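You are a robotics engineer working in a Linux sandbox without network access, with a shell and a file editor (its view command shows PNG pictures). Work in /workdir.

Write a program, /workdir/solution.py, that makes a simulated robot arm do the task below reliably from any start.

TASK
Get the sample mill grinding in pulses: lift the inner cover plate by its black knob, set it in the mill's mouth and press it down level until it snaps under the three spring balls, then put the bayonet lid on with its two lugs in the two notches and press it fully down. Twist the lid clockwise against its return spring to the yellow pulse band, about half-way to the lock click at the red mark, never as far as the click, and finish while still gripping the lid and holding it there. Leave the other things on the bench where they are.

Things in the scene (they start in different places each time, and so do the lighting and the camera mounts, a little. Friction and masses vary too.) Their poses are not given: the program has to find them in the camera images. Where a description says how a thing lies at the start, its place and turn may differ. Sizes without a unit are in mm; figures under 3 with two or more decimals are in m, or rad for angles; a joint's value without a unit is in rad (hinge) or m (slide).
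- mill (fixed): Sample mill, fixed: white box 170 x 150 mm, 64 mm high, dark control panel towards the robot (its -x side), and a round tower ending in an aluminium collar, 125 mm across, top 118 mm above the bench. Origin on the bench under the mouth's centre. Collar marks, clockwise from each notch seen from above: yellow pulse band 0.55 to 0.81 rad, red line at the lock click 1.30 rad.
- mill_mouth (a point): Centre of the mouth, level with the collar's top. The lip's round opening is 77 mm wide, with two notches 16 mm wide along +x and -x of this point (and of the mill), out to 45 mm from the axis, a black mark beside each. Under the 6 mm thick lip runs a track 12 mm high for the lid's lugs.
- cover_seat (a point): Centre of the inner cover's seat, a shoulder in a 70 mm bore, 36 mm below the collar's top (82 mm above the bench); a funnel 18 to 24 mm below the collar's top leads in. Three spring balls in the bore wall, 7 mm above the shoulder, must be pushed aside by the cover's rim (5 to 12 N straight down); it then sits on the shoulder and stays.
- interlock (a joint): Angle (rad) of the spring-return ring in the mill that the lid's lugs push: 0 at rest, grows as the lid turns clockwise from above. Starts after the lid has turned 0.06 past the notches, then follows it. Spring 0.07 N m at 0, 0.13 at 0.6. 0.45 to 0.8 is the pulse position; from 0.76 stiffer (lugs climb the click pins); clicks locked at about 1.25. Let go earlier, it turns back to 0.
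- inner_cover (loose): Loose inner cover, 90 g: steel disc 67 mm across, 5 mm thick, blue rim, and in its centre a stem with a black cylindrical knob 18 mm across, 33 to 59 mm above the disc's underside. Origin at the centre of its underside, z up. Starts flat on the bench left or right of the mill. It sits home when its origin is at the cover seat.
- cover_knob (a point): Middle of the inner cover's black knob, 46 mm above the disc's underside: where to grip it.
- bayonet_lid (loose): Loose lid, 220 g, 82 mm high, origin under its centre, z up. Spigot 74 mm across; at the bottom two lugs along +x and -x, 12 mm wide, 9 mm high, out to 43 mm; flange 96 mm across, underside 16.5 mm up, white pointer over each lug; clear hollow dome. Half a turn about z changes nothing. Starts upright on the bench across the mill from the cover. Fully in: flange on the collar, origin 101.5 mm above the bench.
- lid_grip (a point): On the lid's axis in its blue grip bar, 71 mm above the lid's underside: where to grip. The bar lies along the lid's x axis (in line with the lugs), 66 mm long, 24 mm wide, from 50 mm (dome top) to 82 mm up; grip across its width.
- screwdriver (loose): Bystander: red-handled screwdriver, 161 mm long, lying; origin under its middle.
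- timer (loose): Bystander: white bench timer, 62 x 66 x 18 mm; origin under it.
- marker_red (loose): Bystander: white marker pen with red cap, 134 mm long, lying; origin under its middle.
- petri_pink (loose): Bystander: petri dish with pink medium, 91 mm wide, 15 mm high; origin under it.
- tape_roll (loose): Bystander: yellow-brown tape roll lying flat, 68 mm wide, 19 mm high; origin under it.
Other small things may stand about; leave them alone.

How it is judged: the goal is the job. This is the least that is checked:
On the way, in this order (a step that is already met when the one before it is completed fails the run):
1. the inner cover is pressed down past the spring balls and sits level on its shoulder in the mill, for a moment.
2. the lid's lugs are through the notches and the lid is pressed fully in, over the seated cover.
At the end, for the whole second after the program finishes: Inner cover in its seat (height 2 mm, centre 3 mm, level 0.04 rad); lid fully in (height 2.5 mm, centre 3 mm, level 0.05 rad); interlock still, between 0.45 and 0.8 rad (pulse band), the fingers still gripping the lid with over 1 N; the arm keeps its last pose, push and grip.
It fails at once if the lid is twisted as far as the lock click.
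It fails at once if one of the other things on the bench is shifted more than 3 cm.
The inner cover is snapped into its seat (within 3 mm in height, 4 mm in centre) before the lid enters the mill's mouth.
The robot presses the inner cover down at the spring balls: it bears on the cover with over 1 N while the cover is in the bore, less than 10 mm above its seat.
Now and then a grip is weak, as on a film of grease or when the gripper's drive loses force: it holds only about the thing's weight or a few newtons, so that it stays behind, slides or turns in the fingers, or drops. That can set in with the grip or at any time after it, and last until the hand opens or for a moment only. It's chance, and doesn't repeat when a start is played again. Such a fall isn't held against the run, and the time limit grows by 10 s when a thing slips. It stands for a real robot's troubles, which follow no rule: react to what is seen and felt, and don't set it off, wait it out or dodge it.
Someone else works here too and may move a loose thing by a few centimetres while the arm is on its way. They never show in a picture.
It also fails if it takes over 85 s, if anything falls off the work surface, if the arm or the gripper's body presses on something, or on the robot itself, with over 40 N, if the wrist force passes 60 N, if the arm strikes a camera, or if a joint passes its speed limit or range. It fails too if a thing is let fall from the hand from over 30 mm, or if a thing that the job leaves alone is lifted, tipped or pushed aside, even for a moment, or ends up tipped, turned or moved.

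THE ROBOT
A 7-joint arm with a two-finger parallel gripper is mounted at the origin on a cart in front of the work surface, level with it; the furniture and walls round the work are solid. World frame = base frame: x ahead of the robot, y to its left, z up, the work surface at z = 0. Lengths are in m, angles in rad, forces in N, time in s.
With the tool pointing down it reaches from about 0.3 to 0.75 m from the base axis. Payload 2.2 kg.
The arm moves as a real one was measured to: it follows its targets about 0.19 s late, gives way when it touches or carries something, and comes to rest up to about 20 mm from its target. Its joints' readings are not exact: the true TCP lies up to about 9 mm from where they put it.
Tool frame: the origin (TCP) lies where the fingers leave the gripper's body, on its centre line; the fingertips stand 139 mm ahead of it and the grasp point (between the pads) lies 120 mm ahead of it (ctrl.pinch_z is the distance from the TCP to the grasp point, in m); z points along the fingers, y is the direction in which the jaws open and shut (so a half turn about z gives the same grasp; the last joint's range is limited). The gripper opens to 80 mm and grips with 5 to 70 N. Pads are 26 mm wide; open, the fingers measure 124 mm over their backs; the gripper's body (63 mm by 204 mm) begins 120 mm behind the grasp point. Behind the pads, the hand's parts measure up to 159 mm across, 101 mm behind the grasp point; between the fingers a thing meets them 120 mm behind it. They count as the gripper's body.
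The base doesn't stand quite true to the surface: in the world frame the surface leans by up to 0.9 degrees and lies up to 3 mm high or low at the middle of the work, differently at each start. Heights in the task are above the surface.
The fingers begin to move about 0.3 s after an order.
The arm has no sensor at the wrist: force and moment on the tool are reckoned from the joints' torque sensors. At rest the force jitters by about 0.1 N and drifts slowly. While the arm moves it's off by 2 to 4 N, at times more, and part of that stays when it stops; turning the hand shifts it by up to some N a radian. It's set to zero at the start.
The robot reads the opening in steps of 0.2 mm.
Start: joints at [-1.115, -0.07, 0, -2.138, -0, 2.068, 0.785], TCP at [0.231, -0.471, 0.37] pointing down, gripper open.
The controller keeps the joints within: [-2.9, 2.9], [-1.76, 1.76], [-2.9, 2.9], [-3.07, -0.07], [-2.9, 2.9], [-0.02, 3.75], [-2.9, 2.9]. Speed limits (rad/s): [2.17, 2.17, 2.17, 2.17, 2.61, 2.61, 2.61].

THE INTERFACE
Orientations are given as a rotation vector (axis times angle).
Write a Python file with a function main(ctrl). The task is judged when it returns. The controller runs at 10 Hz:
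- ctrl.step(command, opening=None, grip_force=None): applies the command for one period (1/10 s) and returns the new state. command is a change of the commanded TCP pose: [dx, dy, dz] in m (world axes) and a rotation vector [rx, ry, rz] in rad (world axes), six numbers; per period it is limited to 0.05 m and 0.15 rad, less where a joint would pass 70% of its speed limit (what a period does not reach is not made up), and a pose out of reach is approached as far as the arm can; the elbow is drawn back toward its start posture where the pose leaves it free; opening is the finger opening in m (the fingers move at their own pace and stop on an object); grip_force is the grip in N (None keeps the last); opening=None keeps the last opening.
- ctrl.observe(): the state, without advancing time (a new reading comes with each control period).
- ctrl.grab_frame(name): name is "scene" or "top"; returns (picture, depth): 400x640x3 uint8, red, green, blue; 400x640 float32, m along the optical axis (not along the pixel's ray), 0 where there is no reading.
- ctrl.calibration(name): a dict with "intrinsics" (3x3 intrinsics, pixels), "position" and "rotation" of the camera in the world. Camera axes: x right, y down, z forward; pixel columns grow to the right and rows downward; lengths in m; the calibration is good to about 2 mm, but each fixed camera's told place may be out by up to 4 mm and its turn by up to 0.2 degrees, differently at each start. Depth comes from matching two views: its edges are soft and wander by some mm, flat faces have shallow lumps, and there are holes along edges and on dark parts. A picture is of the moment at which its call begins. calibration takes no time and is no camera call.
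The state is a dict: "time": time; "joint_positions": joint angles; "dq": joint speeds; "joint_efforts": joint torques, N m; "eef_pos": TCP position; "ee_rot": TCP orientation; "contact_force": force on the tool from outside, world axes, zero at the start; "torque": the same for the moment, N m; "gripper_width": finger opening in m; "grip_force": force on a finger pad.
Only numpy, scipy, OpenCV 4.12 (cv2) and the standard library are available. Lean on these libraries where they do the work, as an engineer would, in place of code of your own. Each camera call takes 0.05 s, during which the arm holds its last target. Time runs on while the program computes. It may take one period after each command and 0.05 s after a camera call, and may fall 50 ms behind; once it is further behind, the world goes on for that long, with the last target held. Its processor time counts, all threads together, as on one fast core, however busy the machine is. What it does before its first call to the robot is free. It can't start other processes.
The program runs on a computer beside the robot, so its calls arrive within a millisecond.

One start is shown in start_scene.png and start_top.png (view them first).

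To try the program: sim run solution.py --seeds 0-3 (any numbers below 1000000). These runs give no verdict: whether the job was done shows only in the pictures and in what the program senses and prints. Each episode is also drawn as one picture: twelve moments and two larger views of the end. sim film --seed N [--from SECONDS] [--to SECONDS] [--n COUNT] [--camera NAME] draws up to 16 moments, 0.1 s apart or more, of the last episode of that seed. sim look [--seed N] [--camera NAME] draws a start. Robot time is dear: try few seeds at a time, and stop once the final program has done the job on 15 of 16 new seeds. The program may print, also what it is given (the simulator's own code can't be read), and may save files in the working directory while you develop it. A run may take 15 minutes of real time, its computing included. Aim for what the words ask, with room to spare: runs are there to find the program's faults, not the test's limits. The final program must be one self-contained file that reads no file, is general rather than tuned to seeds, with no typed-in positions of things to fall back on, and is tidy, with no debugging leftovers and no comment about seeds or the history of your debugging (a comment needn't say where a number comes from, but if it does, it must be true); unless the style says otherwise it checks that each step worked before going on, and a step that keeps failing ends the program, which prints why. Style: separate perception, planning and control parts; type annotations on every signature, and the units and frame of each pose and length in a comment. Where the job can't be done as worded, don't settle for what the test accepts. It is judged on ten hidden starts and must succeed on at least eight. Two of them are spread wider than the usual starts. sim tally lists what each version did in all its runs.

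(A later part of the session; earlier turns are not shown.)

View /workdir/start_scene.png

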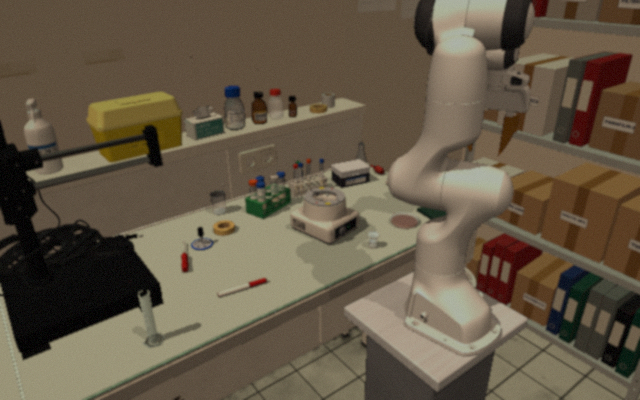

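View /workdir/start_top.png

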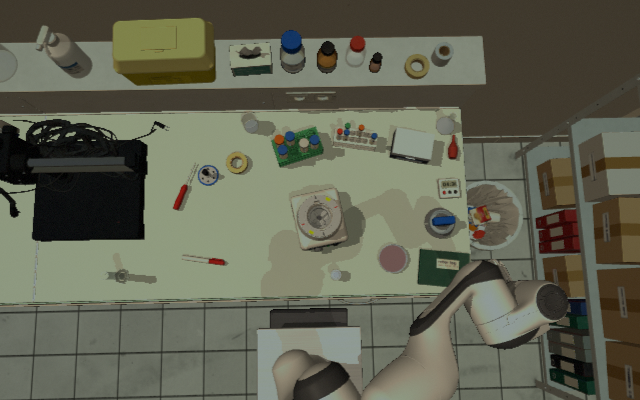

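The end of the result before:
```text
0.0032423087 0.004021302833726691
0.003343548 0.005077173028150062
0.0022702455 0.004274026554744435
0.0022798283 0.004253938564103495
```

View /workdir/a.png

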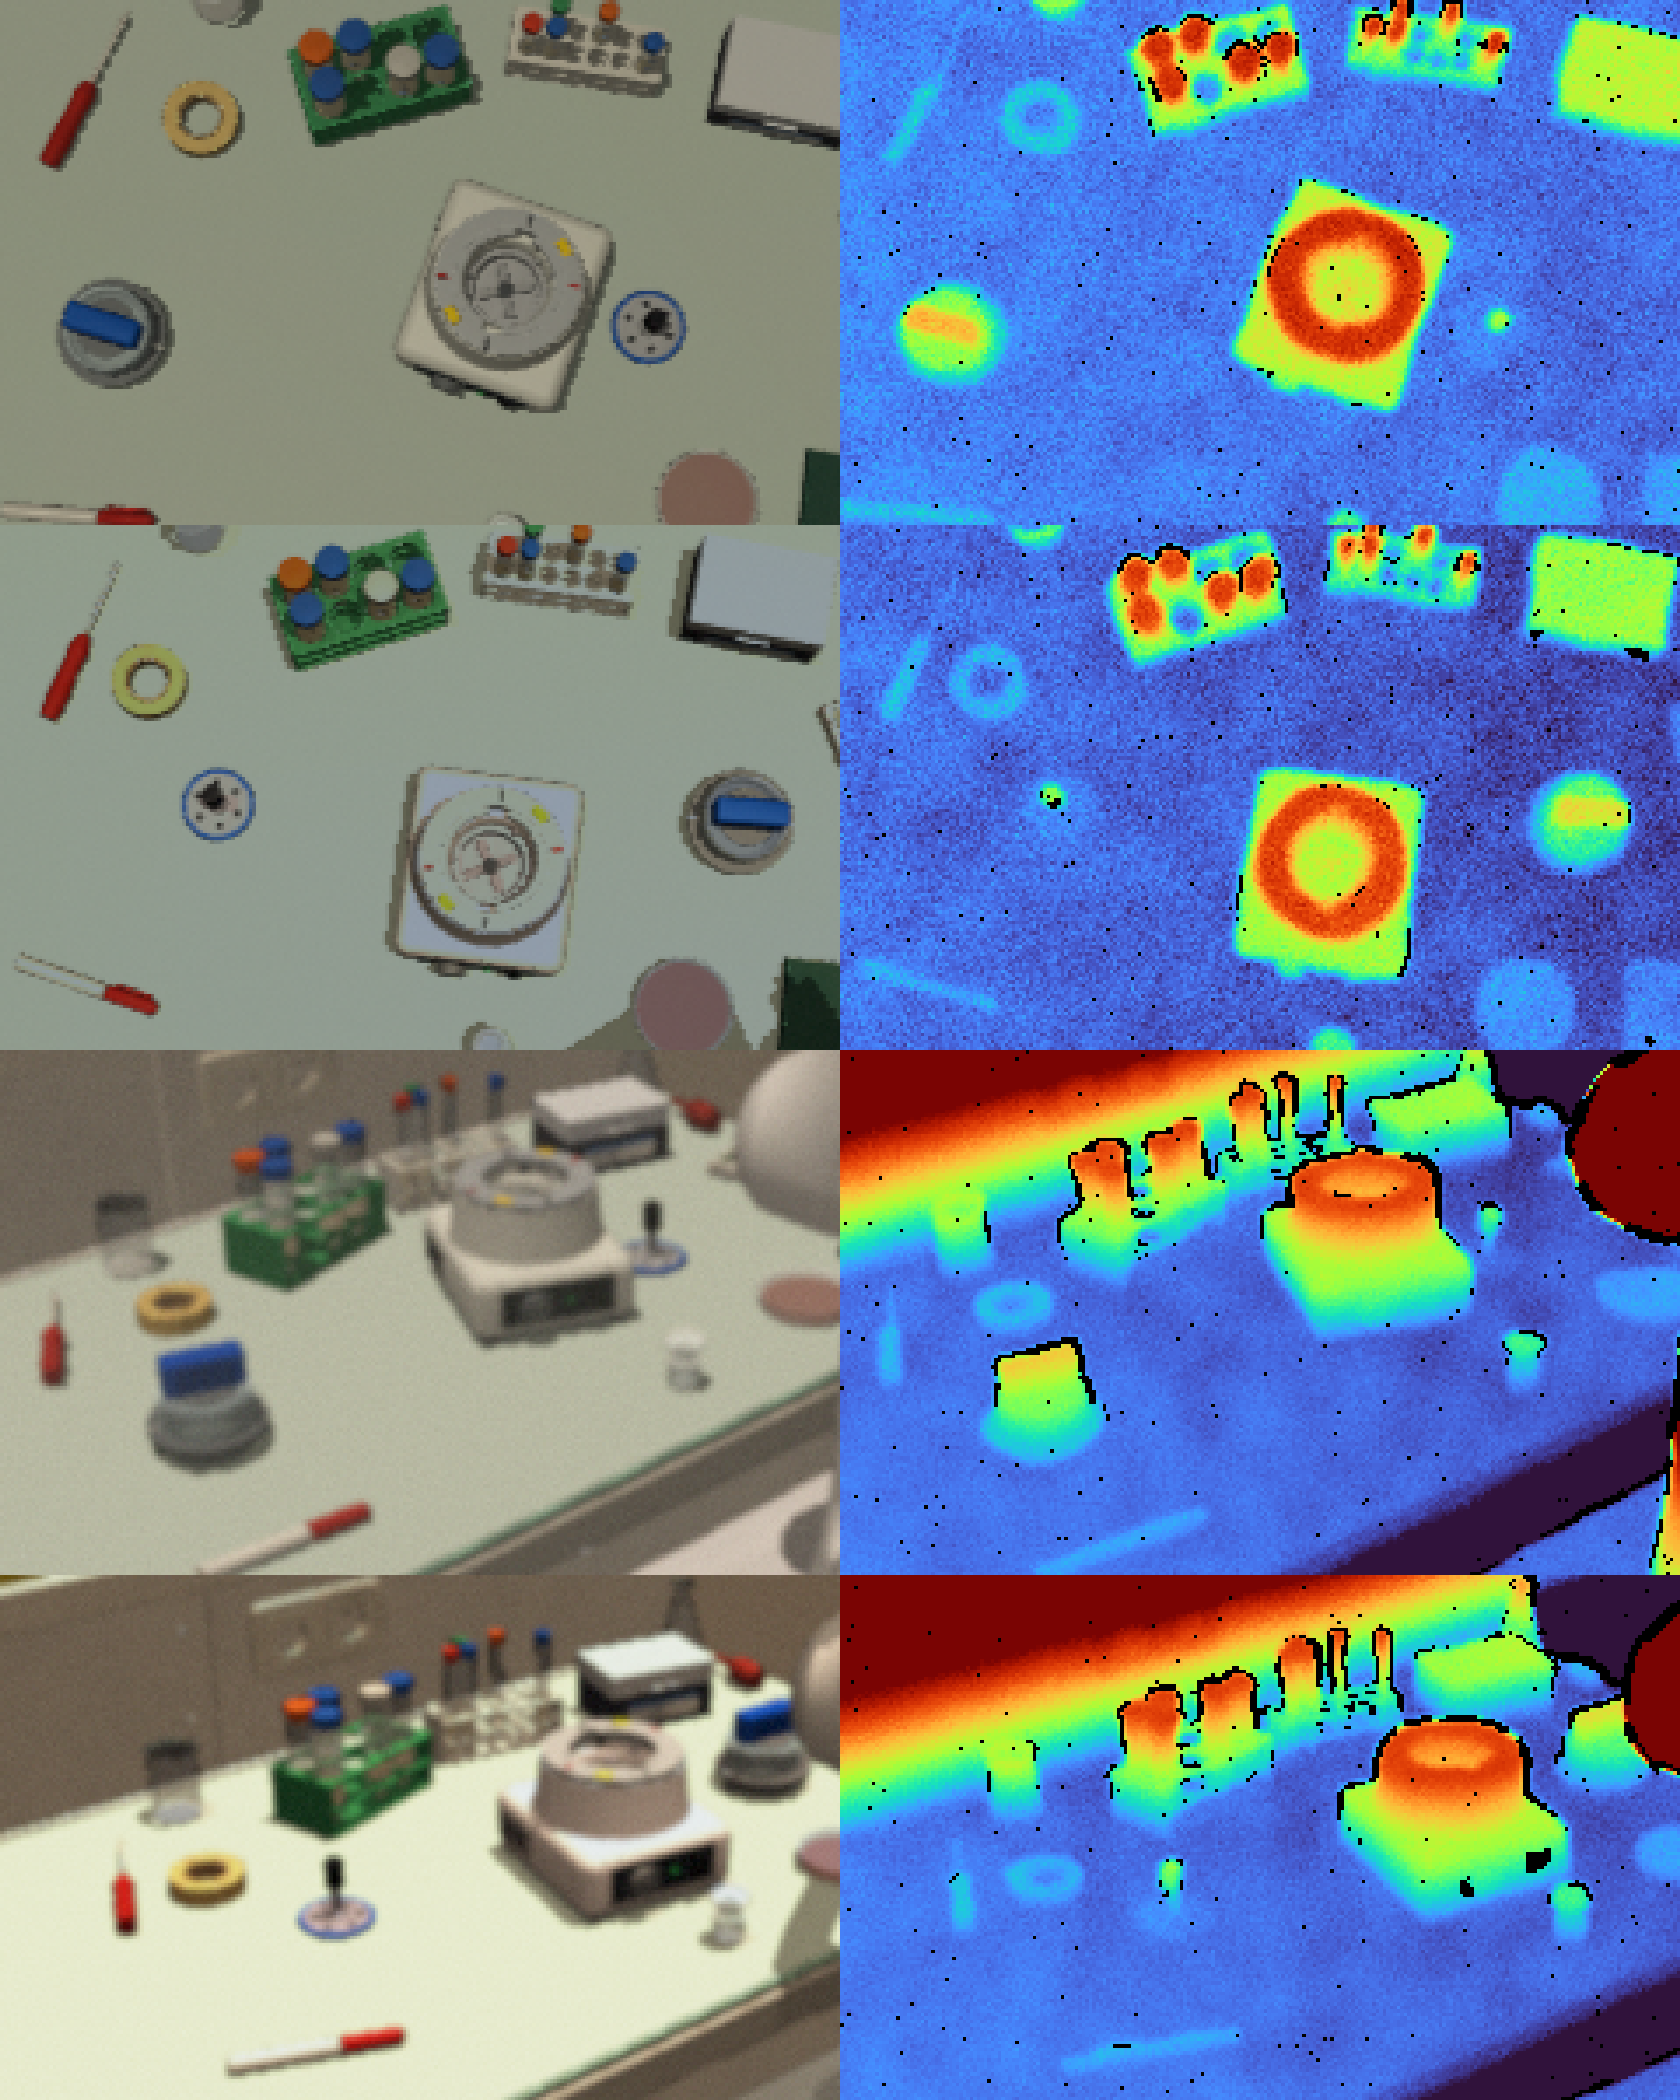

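```bash
cd /workdir; cat > v3.py <<'E'
import numpy as np,pickle,cv2
from scipy.spatial.transform import Rotation as R
from scipy import ndimage as ndi
def cloud(z,c):
    K=c['intrinsics'];v,u=np.mgrid[:400,:640]
    p=np.stack([(u-K[0,2])/K[0,0]*z,(v-K[1,2])/K[1,1]*z,z],-1)
    return p@R.from_rotvec(c['rotation']).as_matrix().T+c['position']
out=[]
for k in range(8):
    d=pickle.load(open(f'data/c{k}.pkl','rb'))
    row=[]
    for cam in('top','scene'):
        im=d[cam][0][0].astype(float);P=cloud(d[cam][0][1],d[cam+'_cal'])
        ok=(d[cam][0][1]>0)&(P[...,0]>.3)&(P[...,0]<.8)&(abs(P[...,1])<.5)
        t=ok&(abs(P[...,2])<.015);Q=P[t]
        for i in range(3):
            A=np.c_[Q[:,0]-.55,Q[:,1],np.ones(len(Q))];c=np.linalg.lstsq(A,Q[:,2],rcond=None)[0];Q=Q[abs(A@c-Q[:,2])<.007]
        w=np.median(im[t],0);n=im/w
        b=(n[...,2]-n[...,0])/(n.sum(-1)/3+.1)
        print(k,cam,c.round(4),w)
        if cam=='top':
            l,m=ndi.label(ok&(b>.3),np.ones((3,3)))
            for i in range(1,m+1):
                if (l==i).sum()>25 and P[l==i][:,0].mean()<.72: print('   blue',(l==i).sum(),P[l==i].mean(0).round(3))
            s=ok&(abs(P[...,2]-.118)<.012)&(P[...,0]<.66)&(abs(P[...,1])<.2);print('   mill',P[s].mean(0).round(3))
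E
python3 v3.py
```

```text
0 top [-0.0129 -0.0003 -0.0035] [141. 142. 115.]
   blue 85 [ 0.714 -0.024  0.103]
   blue 85 [0.683 0.074 0.107]
   blue 113 [ 0.579 -0.354 -0.001]
   blue 198 [0.558 0.211 0.07 ]
   mill [ 0.498 -0.029  0.113]
0 scene [-0.0083  0.0002 -0.0053] [192. 186. 149.]
1 top [-0.0014  0.0074  0.0039] [138. 142. 122.]
   blue 84 [ 0.719 -0.03   0.106]
   blue 74 [0.689 0.065 0.114]
   blue 104 [ 0.493 -0.217  0.006]
   blue 195 [0.485 0.259 0.079]
   mill [ 0.514 -0.084  0.118]
1 scene [-0.0013  0.0106 -0.0009] [182. 184. 161.]
2 top [0.0025 0.0101 0.0011] [146. 149. 126.]
   blue 87 [ 0.72  -0.029  0.108]
   blue 87 [0.689 0.07  0.108]
   blue 195 [0.589 0.214 0.078]
   blue 101 [ 0.457 -0.327 -0.001]
   mill [ 0.515 -0.004  0.117]
2 scene [ 0.0045  0.0136 -0.0062] [168. 167. 145.]
3 top [ 0.0118  0.0003 -0.0002] [140. 145. 127.]
   blue 83 [ 0.714 -0.033  0.105]
   blue 84 [0.683 0.065 0.111]
   blue 99 [ 0.541 -0.427  0.003]
   blue 189 [0.513 0.133 0.075]
   mill [ 0.471 -0.091  0.114]
3 scene [ 0.0168  0.0007 -0.0008] [186. 189. 166.]
4 top [-0.0021  0.0117 -0.002 ] [144. 156. 142.]
   blue 74 [ 0.713 -0.031  0.108]
   blue 83 [0.685 0.067 0.107]
   blue 82 [0.53  0.156 0.004]
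   blue 182 [ 0.504 -0.316  0.069]
   mill [ 0.458 -0.088  0.114]
4 scene [ 0.0006  0.0112 -0.0003] [230. 234. 205.]
5 top [-0.0098 -0.0034  0.0016] [147. 158. 148.]
   blue 87 [ 0.713 -0.029  0.103]
   blue 89 [0.681 0.069 0.11 ]
   blue 187 [0.561 0.126 0.078]
   blue 90 [ 0.509 -0.406  0.007]
   mill [ 0.498 -0.143  0.117]
5 scene [-0.0105 -0.0041  0.0024] [202. 200. 172.]
6 top [-0.008   0.0003  0.0045] [127. 133. 129.]
   blue 76 [ 0.717 -0.03   0.113]
   blue 77 [0.688 0.068 0.11 ]
   blue 81 [0.644 0.165 0.007]
   blue 181 [ 0.475 -0.422  0.08 ]
   mill [ 0.506 -0.08   0.12 ]
6 scene [-0.0059  0.002   0.0043] [199. 198. 179.]
7 top [0.0088 0.0119 0.0033] [131. 138. 119.]
   blue 89 [ 0.719 -0.028  0.105]
   blue 91 [0.686 0.069 0.115]
   blue 200 [0.536 0.141 0.08 ]
   blue 109 [ 0.519 -0.263  0.004]
   mill [ 0.512 -0.038  0.117]
7 scene [ 0.0073  0.0115 -0.002 ] [227. 227. 203.]
```

```bash
cd /workdir; cat > ex1.py <<'E'
import numpy as np,pickle,cv2,os
from scipy.spatial.transform import Rotation as R
from scipy import ndimage as ndi
def cloud(z,c):
    K=c['intrinsics'];v,u=np.mgrid[:400,:640]
    p=np.stack([(u-K[0,2])/K[0,0]*z,(v-K[1,2])/K[1,1]*z,z],-1)
    return p@R.from_rotvec(c['rotation']).as_matrix().T+c['position']
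def down(yaw): return R.from_euler('z',yaw)*R.from_euler('x',np.pi)
def main(ctrl):
    cal={n:ctrl.calibration(n) for n in('top','scene')}
    im,z=ctrl.grab_frame('top');P=cloud(z,cal['top']);im=im.astype(float)
    ok=(z>0)&(P[...,0]>.3)&(P[...,0]<.67)&(abs(P[...,1])<.5)
    n=im/np.median(im[ok&(abs(P[...,2])<.01)],0);b=(n[...,2]-n[...,0])/(n.sum(-1)/3+.1)
    l,m=ndi.label(ok&(b>.3),np.ones((3,3)))
    for i in range(1,m+1):
        if (l==i).sum()>60:
            c=P[l==i].mean(0)
            if c[2]<.02: cover=c
            elif c[2]<.09: lid=c
    mill=P[ok&(abs(P[...,2]-.118)<.012)&(abs(P[...,1])<.22)].mean(0)
    s=ctrl.observe();log=[];fr=[]
    C={'p':s['eef_pos'].copy(),'r':R.from_rotvec(s['ee_rot'])}
    def step(dp,dr=np.zeros(3),tag='',**k):
        s=ctrl.step(np.r_[dp,dr],**k);C['p']=C['p']+dp;C['r']=R.from_rotvec(dr)*C['r']
        log.append(dict(s,cp=C['p'].copy(),cr=C['r'].as_rotvec(),tag=tag));return s
    def go(p,yaw,T,hold=10,tag='',**k):
        d=np.array(p)+[0,0,.12]-C['p'];r=(down(yaw)*C['r'].inv()).as_rotvec();N=int(T*10)
        u=np.linspace(0,1,N+1);u=u*u*(3-2*u)
        for w in np.diff(u): step(d*w,r*w,tag,**k)
        for i in range(hold): s=step(np.zeros(3),tag=tag,**k)
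        print(tag,'err',((s['eef_pos']-C['p'])*1e3).round(1),((R.from_rotvec(s['ee_rot'])*C['r'].inv()).as_rotvec()).round(3),s['contact_force'].round(1),s['torque'].round(2))
    def snap(tag): fr.append((tag,ctrl.observe(),{n:ctrl.grab_frame(n) for n in cal}))
    snap('start')
    go([*cover[:2],.2],0,2.5,tag='cov.2');snap('cov.2')
    go([*cover[:2],.09],0,1.5,tag='cov.09');snap('cov.09')
    go([*cover[:2],.09],-.9,1.5,tag='cov.09r');snap('cov.09r')
    go([*cover[:2],.22],0,1.5,0,tag='up')
    go([*mill[:2],.2],0,2,tag='mill');snap('mill')
    for ax in range(3):
        for sg in (1,-1,-1,1):
            for i in range(15): step(np.eye(3)[ax]*.001*sg,tag='ramp')
    for sg in (1,-1):
        for i in range(15): step(np.zeros(3),np.array([0,0,.01*sg]),tag='rampr')
    go([*mill[:2],.2],0,.2,tag='mill',opening=0.)
    # press closed fingers on collar
    go([mill[0],mill[1]+.05,.16],0,1,tag='collar');snap('collar')
    f0=ctrl.observe()['contact_force'][2]
    for i in range(70):
        s=step(np.array([0,0,-.001]),tag='press')
        if s['contact_force'][2]-f0>18:break
    for i in range(8): step(np.zeros(3),tag='press')
    go([*mill[:2],.22],0,1,0,tag='up',opening=.08)
    go([*lid[:2],.22],0,2,tag='lid');snap('lid.22')
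    go([*lid[:2],.12],0,1.5,tag='lid');snap('lid.12')
    pickle.dump((cal,log,fr,cover,lid,mill),open(f'data/e{int(abs(cover[1])*1000)}.pkl','wb'))
E
sim run ex1.py --seeds 0-1; ls data pics
```

```text
seed 0: stopped at 10.45 s: the program stopped with an error, or used up its computing time (10.45 s)
  peaks (forces smoothed over 0.04 s; joint_speed as a share of its limit): {'wrist_N': 0.69, 'joint_speed': 0.34}
  printed:
    Traceback (most recent call last):
      File "/workdir/ex1.py", line 37, in main
        go([*cover[:2],.22],0,1.5,0,tag='up')
        ~~^^^^^^^^^^^^^^^^^^^^^^^^^^^^^^^^^^^
      File "/workdir/ex1.py", line 31, in go
        print(tag,'err',((s['eef_pos']-C['p'])*1e3).round(1),((R.from_rotvec(s['ee_rot'])*C['r'].inv()).as_rotvec()).round(3),s['contact_force'].round(1),s['torque'].round(2))
                          ^
    UnboundLocalError: cannot access local variable 's' where it is not associated with a value
    cov.2 err [-4.9  3.3 -1.1] [ 0.006  0.009 -0.016] [-7.9 -2.9 -1. ] [-0.59  1.4   0.36]
    cov.09 err [-0.5  0.9  0.7] [ 0.013  0.008 -0.011] [-8.8 -3.  -0.2] [-0.6   1.52  0.4 ]
    cov.09r err [-1.2 -0.5  0.4] [-0.004  0.016  0.015] [-0.9  1.5 -0.5] [0.28 0.16 0.07]
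seed 1: stopped at 10.45 s: the program stopped with an error, or used up its computing time (10.45 s)
  peaks (forces smoothed over 0.04 s; joint_speed as a share of its limit): {'wrist_N': 0.67, 'joint_speed': 0.32}
  printed:
    Traceback (most recent call last):
      File "/workdir/ex1.py", line 37, in main
        go([*cover[:2],.22],0,1.5,0,tag='up')
        ~~^^^^^^^^^^^^^^^^^^^^^^^^^^^^^^^^^^^
      File "/workdir/ex1.py", line 31, in go
        print(tag,'err',((s['eef_pos']-C['p'])*1e3).round(1),((R.from_rotvec(s['ee_rot'])*C['r'].inv()).as_rotvec()).round(3),s['contact_force'].round(1),s['torque'].round(2))
                          ^
    UnboundLocalError: cannot access local variable 's' where it is not associated with a value
    cov.2 err [-1.7  1.5 -3.1] [-0.012 -0.01  -0.012] [ 1.9  7.7 -0.5] [0.19 0.05 0.65]
    cov.09 err [-0.9  0.5 -0.6] [-0.002  0.016 -0.009] [2.1 6.8 1.9] [ 0.11 -0.18  0.58]
    cov.09r err [-0.9  0.  -0.1] [-0.003  0.015  0.011] [2.1 1.3 1.3] [-0.05 -0.13  0.2 ]
seed 0 drawn, picture: /workdir/pics/film_10_0.png
seed 1 drawn, picture: /workdir/pics/film_10_1.png
2 run
data:
c0.pkl
c1.pkl
c2.pkl
c3.pkl
c4.pkl
c5.pkl
c6.pkl
c7.pkl

pics:
film_10_0.png
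film_10_1.png
```

```bash
cd /workdir; sed -i "s/for w in np.diff(u): step/for w in np.diff(u): s=step/" ex1.py; sim run ex1.py --seeds 0-1; ls data pics
```

```text
seed 0: ran (50.95 s)
  peaks (forces smoothed over 0.04 s; joint_speed as a share of its limit): {'wrist_N': 20.4, 'joint_speed': 0.34}
  printed:
    cov.2 err [-4.9  3.3 -1.1] [ 0.006  0.009 -0.016] [-7.9 -2.9 -1. ] [-0.59  1.4   0.36]
    cov.09 err [-0.5  0.9  0.7] [ 0.013  0.008 -0.011] [-8.8 -3.  -0.2] [-0.6   1.52  0.4 ]
    cov.09r err [-1.2 -0.5  0.4] [-0.004  0.016  0.015] [-0.9  1.5 -0.5] [0.28 0.16 0.07]
    up err [  2.3  -0.9 -12. ] [-0.012 -0.008 -0.065] [-8.2 -1.4 -1. ] [-0.31  1.48  0.36]
    mill err [ 3.2 -2.4 -3.3] [-0.006  0.02   0.013] [-8.4 -2.5 -0.2] [-0.45  1.43  0.37]
    mill err [ 0.7 -2.8 -7. ] [-0.008  0.002  0.012] [-8.5 -3.2  0.7] [-0.5   1.47  0.35]
    collar err [-1.2 -3.2  0.3] [-0.006  0.015  0.011] [-8.2 -3.2  0.5] [-0.51  1.44  0.36]
    up err [  3.3   5.9 -16.4] [-0.009 -0.01  -0.012] [-7.5 -3.8 -0.7] [-0.72  1.37  0.29]
    lid err [-2.  -2.9 -3.5] [ 0.007 -0.012  0.007] [-9.  -3.1 -0.8] [-0.58  1.6   0.38]
    lid err [-0.9 -1.8 -0.2] [0.    0.018 0.004] [-8.1 -1.9  0.3] [-0.31  1.39  0.36]
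seed 1: ran (51.05 s)
  peaks (forces smoothed over 0.04 s; joint_speed as a share of its limit): {'wrist_N': 19.75, 'joint_speed': 0.32}
  printed:
    cov.2 err [-1.7  1.5 -3.1] [-0.012 -0.01  -0.012] [ 1.9  7.7 -0.5] [0.19 0.05 0.65]
    cov.09 err [-0.9  0.5 -0.6] [-0.002  0.016 -0.009] [2.1 6.8 1.9] [ 0.11 -0.18  0.58]
    cov.09r err [-0.9  0.  -0.1] [-0.003  0.015  0.011] [2.1 1.3 1.3] [-0.05 -0.13  0.2 ]
    up err [  3.1   0.6 -11.7] [-0.    -0.015 -0.071] [3.2 6.1 1.1] [ 0.1  -0.06  0.58]
    mill err [ 3.2 -2.4 -3.1] [-0.009  0.02   0.014] [2.2 6.6 2. ] [ 0.14 -0.21  0.58]
    mill err [ 1.  -1.5 -7. ] [0.001 0.    0.009] [1.3 5.4 0.6] [ 0.1  -0.04  0.46]
    collar err [-1.  -2.7  0.2] [-0.001  0.014  0.008] [2.6 4.5 0.4] [ 0.1  -0.1   0.43]
    up err [  3.5   7.4 -16.4] [ 0.004 -0.01  -0.015] [2.3 5.9 0.7] [0.09 0.01 0.55]
    lid err [-2.5 -1.8 -3.4] [ 0.014 -0.01   0.006] [1.  5.3 0.1] [0.11 0.03 0.45]
    lid err [-0.9 -1.5 -0.4] [0.002 0.017 0.004] [2.8 6.1 0.9] [ 0.13 -0.14  0.55]
seed 0 drawn, picture: /workdir/pics/film_12_0.png
seed 1 drawn, picture: /workdir/pics/film_12_1.png
2 run
data:
c0.pkl
c1.pkl
c2.pkl
c3.pkl
c4.pkl
c5.pkl
c6.pkl
c7.pkl
e216.pkl
e353.pkl

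pics:
film_10_0.png
film_10_1.png
film_12_0.png
film_12_1.png
```

```bash
cd /workdir; cat > v4.py <<'E'
import numpy as np,pickle,cv2
from scipy.spatial.transform import Rotation as R
rows=[]
for f in('e353','e216'):
    cal,log,fr,*_=pickle.load(open(f'data/{f}.pkl','rb'))
    for tag,s,F in fr:
        if tag in('cov.2','cov.09','cov.09r','mill','lid.22','lid.12') and (f=='e353' or tag in('cov.09','cov.09r')):
            rows.append(cv2.resize(np.hstack([F['top'][0][110:290,200:500],F['scene'][0][100:280,170:470]])[...,::-1],None,fx=1.6,fy=1.6,interpolation=cv2.INTER_CUBIC))
cv2.imwrite('a.png',np.hstack([np.vstack(rows[:4]),np.vstack(rows[4:])]))
cal,log,fr,*_=pickle.load(open(f'data/e353.pkl','rb'))
np.set_printoptions(suppress=True,linewidth=200)
for i,s in enumerate(log):
    if s['tag'] in('ramp','rampr') and i%3==0 or s['tag']=='press':
        print(s['tag'],(s['cp']*1e3).round(1),((s['eef_pos']-s['cp'])*1e3).round(1),((R.from_rotvec(s['ee_rot'])*R.from_rotvec(s['cr']).inv()).as_rotvec()*1e3).round(),s['contact_force'].round(1),s['torque'].round(2),s['gripper_width'],s['grip_force'])
E
python3 v4.py; python3 -c "import matplotlib"
```

View /workdir/a.png

```text
ramp [502.  -28.6 320. ] [ 0.3 -2.3 -3. ] [-8. 19. 13.] [2.3 7.  1.6] [ 0.15 -0.18  0.61] 0.080605 0.0
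ramp [505.  -28.6 320. ] [-2.3 -1.9 -2.8] [-7. 17. 12.] [2.2 7.  1.4] [ 0.15 -0.17  0.61] 0.080605 0.0
ramp [508.  -28.6 320. ] [-5.  -1.7 -2.6] [-7. 15. 12.] [1.6 7.  1.2] [ 0.16 -0.12  0.59] 0.080605 0.0
ramp [511.  -28.6 320. ] [-7.4 -1.4 -1.9] [-6. 13. 11.] [2. 7. 1.] [ 0.15 -0.11  0.61] 0.080605 0.0
ramp [514.  -28.6 320. ] [-8.4 -1.2 -0.8] [-5. 10. 11.] [1.3 7.3 0.8] [ 0.16 -0.07  0.59] 0.080605 0.0
ramp [511.  -28.6 320. ] [-3.8 -1.3 -1.3] [-4. 10. 10.] [1.5 6.6 0.6] [ 0.15 -0.06  0.56] 0.080605 0.0
ramp [508.  -28.6 320. ] [-0.8 -1.4 -1.3] [-4. 10. 10.] [1.5 6.5 0.5] [ 0.15 -0.06  0.55] 0.080605 0.0
ramp [505.  -28.6 320. ] [ 2.2 -1.5 -1.3] [-3. 10. 10.] [1.2 6.5 0.5] [ 0.15 -0.05  0.55] 0.080605 0.0
ramp [502.  -28.6 320. ] [ 4.5 -1.6 -2.2] [-3. 12. 10.] [1.2 6.4 0.8] [ 0.15 -0.08  0.53] 0.080605 0.0
ramp [499.  -28.6 320. ] [ 6.1 -1.7 -3.9] [-2. 16.  9.] [1.4 6.4 0.8] [ 0.14 -0.1   0.53] 0.080605 0.0
ramp [496.  -28.6 320. ] [ 6.6 -1.7 -4.2] [-2. 18.  9.] [1.4 6.5 1. ] [ 0.14 -0.12  0.54] 0.080605 0.0
ramp [493.  -28.6 320. ] [ 6.4 -1.7 -3.9] [-2. 18.  9.] [1.5 6.5 1. ] [ 0.14 -0.11  0.54] 0.080605 0.0
ramp [490.  -28.6 320. ] [ 6.2 -1.6 -3.8] [-2. 19.  8.] [1.8 6.7 0.6] [ 0.15 -0.09  0.56] 0.080605 0.0
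ramp [487.  -28.6 320. ] [ 6.1 -1.6 -3.7] [-2. 20.  8.] [2.1 7.  0.3] [ 0.17 -0.07  0.61] 0.080605 0.0
ramp [484.  -28.6 320. ] [ 6.  -1.6 -3.7] [-2. 21.  8.] [1.9 7.2 0.5] [ 0.18 -0.08  0.61] 0.080605 0.0
ramp [487.  -28.6 320. ] [ 1.4 -1.5 -3.4] [-2. 20.  8.] [2.1 6.3 0.9] [ 0.13 -0.12  0.55] 0.080605 0.0
ramp [490.  -28.6 320. ] [-1.2 -1.4 -3.2] [-2. 18.  8.] [1.8 6.3 0.9] [ 0.13 -0.11  0.53] 0.080605 0.0
ramp [493.  -28.6 320. ] [-3.8 -1.2 -3. ] [-2. 16.  8.] [2.  5.7 0.7] [ 0.11 -0.09  0.49] 0.080605 0.0
ramp [496.  -28.6 320. ] [-6.4 -1.1 -2.7] [-2. 14.  9.] [1.9 5.3 0.9] [ 0.11 -0.1   0.47] 0.080605 0.0
ramp [499.  -28.6 320. ] [-8.  -1.  -1.2] [-2. 11.  9.] [2.2 5.  0.3] [ 0.1  -0.07  0.45] 0.080605 0.0
ramp [499.  -25.6 320. ] [-6.1 -3.  -1.1] [-2. 10. 10.] [1.7 4.5 0.1] [ 0.09 -0.03  0.4 ] 0.080605 0.0
ramp [499.  -22.6 320. ] [-5.9 -3.  -1.4] [-2. 10. 10.] [ 1.7  4.5 -0.2] [ 0.12 -0.01  0.41] 0.080605 0.0
ramp [499.  -19.6 320. ] [-5.7 -3.3 -1.4] [-2. 10. 10.] [ 2.1  4.6 -0.8] [0.13 0.03 0.41] 0.080605 0.0
ramp [499.  -16.6 320. ] [-5.6 -3.5 -1.4] [-2. 10.  9.] [1.9 3.6 0.4] [ 0.07 -0.06  0.34] 0.080605 0.0
ramp [499.  -13.6 320. ] [-5.5 -3.7 -1.4] [-2. 10.  9.] [2.2 3.7 0.1] [ 0.08 -0.04  0.35] 0.080605 0.0
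ramp [499.  -16.6 320. ] [-5.4  0.7 -1.4] [-2. 10.  9.] [ 2.6  3.6 -0.2] [ 0.1  -0.04  0.34] 0.080605 0.0
ramp [499.  -19.6 320. ] [-5.5  1.7 -1.3] [-2. 10.  5.] [2.7 4.3 0.2] [ 0.09 -0.07  0.39] 0.080605 0.0
ramp [499.  -22.6 320. ] [-5.6  2.2 -1.3] [-1. 10.  0.] [2.5 4.7 0.1] [ 0.11 -0.05  0.44] 0.080605 0.0
ramp [499.  -25.6 320. ] [-5.7  2.8 -1.3] [-0. 10. -5.] [2.7 5.  0.1] [ 0.1  -0.06  0.45] 0.080605 0.0
ramp [499.  -28.6 320. ] [-5.8  3.5 -1.3] [ 0. 10. -9.] [2.5 5.3 0.4] [ 0.11 -0.08  0.49] 0.080605 0.0
ramp [499.  -31.6 320. ] [-5.8  4.3 -1.2] [  0.  10. -13.] [2.8 5.7 0.6] [ 0.12 -0.1   0.53] 0.080605 0.0
ramp [499.  -34.6 320. ] [-5.8  4.9 -1.2] [  1.  10. -14.] [2.3 6.6 1.2] [ 0.13 -0.13  0.59] 0.080605 0.0
ramp [499.  -37.6 320. ] [-5.7  5.5 -1.2] [  2.  10. -14.] [2.9 6.8 1. ] [ 0.14 -0.14  0.6 ] 0.080605 0.0
ramp [499.  -40.6 320. ] [-5.6  6.1 -1.2] [  2.  10. -13.] [3.  6.9 0.8] [ 0.13 -0.12  0.61] 0.080605 0.0
ramp [499.  -43.6 320. ] [-5.6  6.2 -1.2] [  2.  10. -13.] [2.9 6.5 0.1] [ 0.14 -0.07  0.59] 0.080605 0.0
ramp [499.  -40.6 320. ] [-5.6  1.7 -1.3] [  2.  10. -14.] [2.7 6.6 0.7] [ 0.14 -0.1   0.6 ] 0.080605 0.0
ramp [499.  -37.6 320. ] [-5.6 -1.3 -1.3] [  2.  10. -14.] [2.7 6.8 0.4] [ 0.15 -0.09  0.6 ] 0.080605 0.0
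ramp [499.  -34.6 320. ] [-5.5 -4.  -1.3] [  2.  10. -13.] [2.9 6.7 0.3] [ 0.15 -0.07  0.61] 0.080605 0.0
ramp [499.  -31.6 320. ] [-5.3 -4.6 -1.3] [ 2. 10. -8.] [3.1 6.8 0.8] [ 0.14 -0.12  0.62] 0.080605 0.0
ramp [499.  -28.6 320. ] [-5.2 -5.  -1.3] [ 2. 10. -3.] [3.1 6.4 0. ] [ 0.15 -0.07  0.59] 0.080605 0.0
ramp [499.  -28.6 323. ] [-4.9 -3.2 -4.1] [1. 9. 1.] [3.6 6.9 0.1] [ 0.17 -0.08  0.61] 0.080605 0.0
ramp [499.  -28.6 326. ] [-3.6 -3.3 -5.3] [1. 5. 1.] [ 2.8  6.4 -0.4] [ 0.16 -0.02  0.56] 0.080605 0.0
ramp [499.  -28.6 329. ] [-2.1 -3.4 -6.4] [1. 1. 1.] [ 3.   6.1 -0.6] [0.15 0.01 0.56] 0.080605 0.0
ramp [499.  -28.6 332. ] [-0.7 -3.5 -7.5] [ 1. -3.  1.] [ 2.8  5.7 -0.5] [0.14 0.01 0.52] 0.080605 0.0
ramp [499.  -28.6 335. ] [ 0.7 -3.5 -8.5] [ 0. -8.  1.] [ 2.7  5.9 -0.4] [0.14 0.03 0.54] 0.080605 0.0
ramp [499.  -28.6 332. ] [ 1.4 -3.5 -4.6] [  0. -10.   1.] [ 2.8  5.4 -0.8] [0.15 0.07 0.5 ] 0.080605 0.0
ramp [499.  -28.6 329. ] [ 1.4 -3.5 -1.6] [  0. -10.   1.] [ 2.8  5.4 -1.2] [0.14 0.07 0.49] 0.080605 0.0
ramp [499.  -28.6 326. ] [ 1.3 -3.4  1.3] [ 0. -9.  1.] [ 2.8  5.6 -1. ] [0.15 0.07 0.51] 0.080605 0.0
ramp [499.  -28.6 323. ] [ 0.6 -3.4  2. ] [ 1. -5.  1.] [ 3.8  5.4 -0.9] [0.14 0.02 0.53] 0.080605 0.0
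ramp [499.  -28.6 320. ] [-0.1 -3.3  2.2] [1. 1. 1.] [ 3.7  4.9 -0.6] [ 0.12 -0.02  0.48] 0.080605 0.0
ramp [499.  -28.6 317. ] [-0.7 -3.2  2.6] [1. 6. 1.] [ 3.7  5.3 -1. ] [0.14 0.   0.51] 0.080605 0.0
ramp [499.  -28.6 314. ] [-1.3 -3.2  3. ] [ 2. 12.  1.] [ 4.6  6.6 -1.2] [ 0.18 -0.02  0.63] 0.080605 0.0
ramp [499.  -28.6 311. ] [-1.5 -3.2  3.1] [ 2. 13.  1.] [ 3.7  6.1 -0.8] [ 0.17 -0.02  0.58] 0.080605 0.0
ramp [499.  -28.6 308. ] [-1.4 -3.2  3.1] [ 2. 13.  1.] [ 3.6  6.  -0.3] [ 0.15 -0.05  0.56] 0.080605 0.0
ramp [499.  -28.6 305. ] [-1.4 -3.1  3.1] [ 2. 13.  1.] [ 2.8  5.7 -0. ] [ 0.13 -0.06  0.53] 0.080605 0.0
ramp [499.  -28.6 308. ] [-1.4 -3.1 -1.4] [ 2. 14.  1.] [ 3.   6.5 -0.4] [ 0.16 -0.03  0.59] 0.080605 0.0
ramp [499.  -28.6 311. ] [-1.5 -3.1 -4.4] [ 2. 14.  2.] [ 3.2  6.7 -0.3] [ 0.17 -0.04  0.6 ] 0.080605 0.0
ramp [499.  -28.6 314. ] [-1.4 -3.1 -7.4] [ 2. 14.  2.] [ 3.1  6.8 -0.5] [ 0.18 -0.04  0.61] 0.080605 0.0
ramp [499.  -28.6 317. ] [-0.2 -3.1 -8.6] [ 1. 10.  2.] [ 2.7  6.6 -0.8] [0.17 0.   0.57] 0.080605 0.0
ramp [499.  -28.6 320. ] [ 0.6 -3.2 -8.9] [1. 4. 2.] [ 2.1  5.6 -0.6] [0.15 0.03 0.49] 0.080605 0.0
rampr [499.  -28.6 320. ] [ 1.  -2.6 -7. ] [  1.   0. -27.] [ 1.3  6.2 -0.6] [0.15 0.05 0.51] 0.080605 0.0
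rampr [499.  -28.6 320. ] [ 1.  -1.8 -7. ] [  1.   0. -36.] [ 1.4  6.3 -0.7] [0.16 0.06 0.54] 0.080605 0.0
rampr [499.  -28.6 320. ] [ 1.  -1.8 -7. ] [  1.   0. -37.] [ 1.3  6.5 -0.1] [0.14 0.01 0.55] 0.080605 0.0
rampr [499.  -28.6 320. ] [ 1.  -1.7 -7. ] [  1.   0. -37.] [0.7 6.2 0.3] [ 0.13 -0.01  0.52] 0.080605 0.0
rampr [499.  -28.6 320. ] [ 1.  -1.5 -7. ] [  1.   0. -37.] [0.8 6.3 0.6] [ 0.13 -0.01  0.52] 0.080605 0.0
rampr [499.  -28.6 320. ] [ 1.  -1.5 -7. ] [1. 0. 5.] [0.5 6.4 0.2] [0.14 0.01 0.53] 0.080605 0.0
rampr [499.  -28.6 320. ] [ 1.  -1.5 -7. ] [ 1.  0. 27.] [0.4 6.1 0.3] [0.13 0.02 0.5 ] 0.080605 0.0
rampr [499.  -28.6 320. ] [ 1.  -1.5 -7. ] [ 1.  0. 29.] [0.6 6.1 0. ] [0.13 0.03 0.52] 0.080605 0.0
rampr [499.  -28.6 320. ] [ 1.1 -1.5 -7. ] [ 1.  0. 29.] [1.4 5.8 0.2] [ 0.13 -0.01  0.49] 0.080605 0.0
rampr [499.  -28.6 320. ] [ 1.  -1.5 -7. ] [ 1.  0. 29.] [1.1 5.5 0.5] [ 0.11 -0.03  0.46] 0.080605 0.0
press [499.   21.4 279. ] [-1.  -2.3  1.2] [-1. 14.  9.] [2.6 4.9 0.4] [ 0.12 -0.08  0.46] 0.00047 0.0
press [499.   21.4 278. ] [-1.  -2.3  2.2] [-1. 14.  9.] [2.8 5.  0.4] [ 0.11 -0.08  0.45] 0.00047 0.0
press [499.   21.4 277. ] [-1.  -2.2  3.1] [-1. 14.  9.] [2.8 5.1 0.4] [ 0.1  -0.09  0.46] 0.00047 0.0
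press [499.   21.4 276. ] [-1.1 -2.   3.5] [-1. 13.  9.] [3.2 4.9 0.3] [ 0.11 -0.09  0.47] 0.00047 0.0
press [499.   21.4 275. ] [-1.2 -1.9  3.5] [-1. 13.  9.] [3.5 4.5 0.1] [ 0.1  -0.1   0.44] 0.00047 0.0
press [499.   21.4 274. ] [-1.2 -1.7  3.4] [-1. 13.  9.] [ 3.5  4.2 -0. ] [ 0.1  -0.07  0.42] 0.00047 0.0
press [499.   21.4 273. ] [-1.2 -1.6  3.3] [-1. 13.  9.] [ 3.4  4.8 -0.1] [ 0.11 -0.08  0.47] 0.00047 0.0
press [499.   21.4 272. ] [-1.2 -1.4  3.2] [-1. 13.  9.] [3.9 5.  0.4] [ 0.11 -0.11  0.49] 0.00047 0.0
press [499.   21.4 271. ] [-1.2 -1.4  3.2] [-1. 13.  9.] [3.7 5.3 0.5] [ 0.12 -0.12  0.51] 0.00047 0.0
press [499.   21.4 270. ] [-1.2 -1.4  3.2] [-0. 13.  9.] [3.7 5.2 0.7] [ 0.11 -0.13  0.51] 0.00047 0.0
press [499.   21.4 269. ] [-1.2 -1.4  3.3] [-0. 13.  9.] [3.7 5.3 0.6] [ 0.12 -0.14  0.51] 0.00047 0.0
press [499.   21.4 268. ] [-1.1 -1.4  3.3] [-0. 13.  9.] [3.7 5.3 0.6] [ 0.11 -0.15  0.52] 0.00047 0.0
press [499.   21.4 267. ] [-1.1 -1.4  3.3] [-0. 13.  9.] [3.6 5.9 1.1] [ 0.11 -0.18  0.55] 0.00047 0.0
press [499.   21.4 266. ] [-1.1 -1.4  3.3] [-0. 13.  9.] [3.5 6.  0.8] [ 0.12 -0.14  0.56] 0.00047 0.0
press [499.   21.4 265. ] [-1.1 -1.4  3.3] [-0. 13.  9.] [3.5 5.9 0.7] [ 0.13 -0.14  0.55] 0.00047 0.0
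press [499.   21.4 264. ] [-1.1 -1.4  3.3] [-0. 13.  9.] [2.9 5.9 0.8] [ 0.12 -0.14  0.54] 0.00047 0.0
press [499.   21.4 263. ] [-1.1 -1.4  3.3] [ 0. 13.  9.] [3.  6.  1.1] [ 0.13 -0.15  0.54] 0.00047 0.0
press [499.   21.4 262. ] [-1.1 -1.4  3.3] [ 0. 13.  9.] [3.3 6.3 1. ] [ 0.13 -0.15  0.57] 0.00047 0.0
press [499.   21.4 261. ] [-1.1 -1.4  3.3] [ 0. 13.  9.] [3.1 6.2 0.6] [ 0.13 -0.12  0.57] 0.00047 0.0
press [499.   21.4 260. ] [-1.1 -1.3  3.3] [ 0. 13.  9.] [2.6 6.3 0.3] [ 0.14 -0.08  0.55] 0.00047 0.0
press [499.   21.4 259. ] [-1.1 -1.3  3.3] [ 0. 13.  9.] [2.5 6.  0.6] [ 0.13 -0.11  0.55] 0.00047 0.0
press [499.   21.4 258. ] [-1.1 -1.3  3.4] [ 0. 13.  9.] [2.  6.1 2.6] [0.14 0.09 0.55] 0.00047 1.2240364120225422
press [499.   21.4 257. ] [-1.1 -1.3  4.4] [ 0. 13.  9.] [1.7 6.1 3.1] [0.13 0.19 0.56] 0.00047 1.1720496247289702
press [499.   21.4 256. ] [-1.1 -1.3  5.4] [ 0. 13.  9.] [1.6 6.2 3.2] [0.14 0.2  0.55] 0.00047 1.3171027203497943
press [499.   21.4 255. ] [-1.1 -1.3  6.3] [ 0. 13.  9.] [1.2 6.1 3.7] [0.14 0.28 0.55] 0.00047 1.6216366610024124
press [499.   21.4 254. ] [-1.1 -1.3  7.3] [ 0. 13.  9.] [0.8 6.3 4.6] [0.13 0.37 0.56] 0.00047 2.000873963115737
press [499.   21.4 253. ] [-1.1 -1.3  8.2] [ 0. 13.  9.] [0.8 6.3 5.4] [0.13 0.45 0.57] 0.00047 2.3826501857729454
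press [499.   21.4 252. ] [-1.1 -1.3  9.2] [ 0. 12.  9.] [0.5 6.3 6.2] [0.13 0.52 0.57] 0.00047 2.759249251394067
press [499.   21.4 251. ] [-1.1 -1.3 10.1] [ 0. 12.  9.] [0.2 6.3 6.9] [0.13 0.62 0.56] 0.00047 3.1418644945370033
press [499.   21.4 250. ] [-1.2 -1.3 11. ] [ 0. 12.  9.] [-0.   6.4  7.6] [0.13 0.72 0.57] 0.00047 3.5216967982705683
press [499.   21.4 249. ] [-1.2 -1.3 12. ] [ 0. 12.  9.] [-0.2  6.1  8.5] [0.13 0.8  0.58] 0.00047 3.905473784543574
press [499.   21.4 248. ] [-1.2 -1.3 12.9] [ 0. 12.  9.] [-0.5  6.3  9.2] [0.13 0.88 0.58] 0.00047 4.28479516470361
press [499.   21.4 247. ] [-1.2 -1.3 13.9] [ 0. 12.  9.] [-0.7  6.2 10.1] [0.13 0.98 0.58] 0.00047 4.668413301114924
press [499.   21.4 246. ] [-1.2 -1.3 14.8] [ 0. 11.  9.] [-0.9  6.4 10.9] [0.13 1.06 0.58] 0.00047 5.052949719247408
press [499.   21.4 245. ] [-1.2 -1.3 15.8] [ 0. 11.  9.] [-1.1  6.5 11.7] [0.14 1.16 0.59] 0.00047 5.436052893055603
press [499.   21.4 244. ] [-1.2 -1.3 16.8] [ 0. 11.  9.] [-1.6  6.3 12.5] [0.12 1.24 0.58] 0.00047 5.81944563719162
press [499.   21.4 243. ] [-1.3 -1.3 17.7] [ 0. 11.  9.] [-1.9  6.5 13.3] [0.12 1.33 0.59] 0.00047 6.203681399165362
press [499.   21.4 242. ] [-1.3 -1.3 18.7] [ 0. 11.  9.] [-2.3  6.3 14.1] [0.12 1.42 0.59] 0.00047 6.588081049303582
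press [499.   21.4 241. ] [-1.3 -1.3 19.6] [ 0. 11.  9.] [-2.5  6.3 15. ] [0.11 1.51 0.58] 0.00047 6.972184339172145
press [499.   21.4 240. ] [-1.3 -1.3 20.6] [ 0. 11.  9.] [-2.7  6.3 15.5] [0.12 1.61 0.58] 0.00047 7.356775452626607
press [499.   21.4 239. ] [-1.3 -1.3 21.5] [ 0. 10.  9.] [-3.   6.3 16.3] [0.11 1.69 0.58] 0.00047 7.741824558652297
press [499.   21.4 238. ] [-1.3 -1.3 22.5] [ 0. 10.  9.] [-3.3  6.4 17.2] [0.12 1.78 0.59] 0.00047 8.125716571157682
press [499.   21.4 237. ] [-1.3 -1.3 23.4] [ 0. 10.  9.] [-3.5  6.4 18.1] [0.11 1.87 0.59] 0.00047 8.510239213064779
press [499.   21.4 236. ] [-1.3 -1.3 24.4] [ 0. 10.  9.] [-4.   6.2 18.7] [0.12 1.97 0.59] 0.00047 8.89480260302662
press [499.   21.4 236. ] [-1.3 -1.3 24.4] [ 0. 10.  9.] [-4.2  6.2 19.5] [0.12 2.05 0.59] 0.00047 9.262764411396347
press [499.   21.4 236. ] [-1.4 -1.3 24.4] [ 0. 10.  9.] [-4.2  6.3 19.7] [0.11 2.05 0.59] 0.00047 9.26098086987622
press [499.   21.4 236. ] [-1.4 -1.3 24.4] [ 0. 10.  9.] [-4.1  6.3 19.5] [0.11 2.06 0.59] 0.00047 9.26207168464316
press [499.   21.4 236. ] [-1.4 -1.3 24.4] [ 0. 10.  9.] [-4.2  6.2 19.5] [0.11 2.06 0.59] 0.00047 9.263459625217365
press [499.   21.4 236. ] [-1.3 -1.3 24.4] [ 0. 10.  9.] [-4.2  6.2 19.5] [0.11 2.06 0.58] 0.00047 9.265120321215363
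press [499.   21.4 236. ] [-1.4 -1.3 24.4] [ 0. 10.  9.] [-4.2  6.1 19.6] [0.12 2.05 0.59] 0.00047 9.265246041904902
press [499.   21.4 236. ] [-1.3 -1.3 24.4] [ 0. 10.  9.] [-4.2  6.3 19.5] [0.11 2.06 0.58] 0.00047 9.26460008136928
press [499.   21.4 236. ] [-1.3 -1.3 24.4] [ 0. 10.  9.] [-4.3  6.2 19.5] [0.12 2.06 0.58] 0.00047 9.265109700208995
Traceback (most recent call last):
  File "<string>", line 1, in <module>
    import matplotlib
ModuleNotFoundError: No module named 'matplotlib'
```

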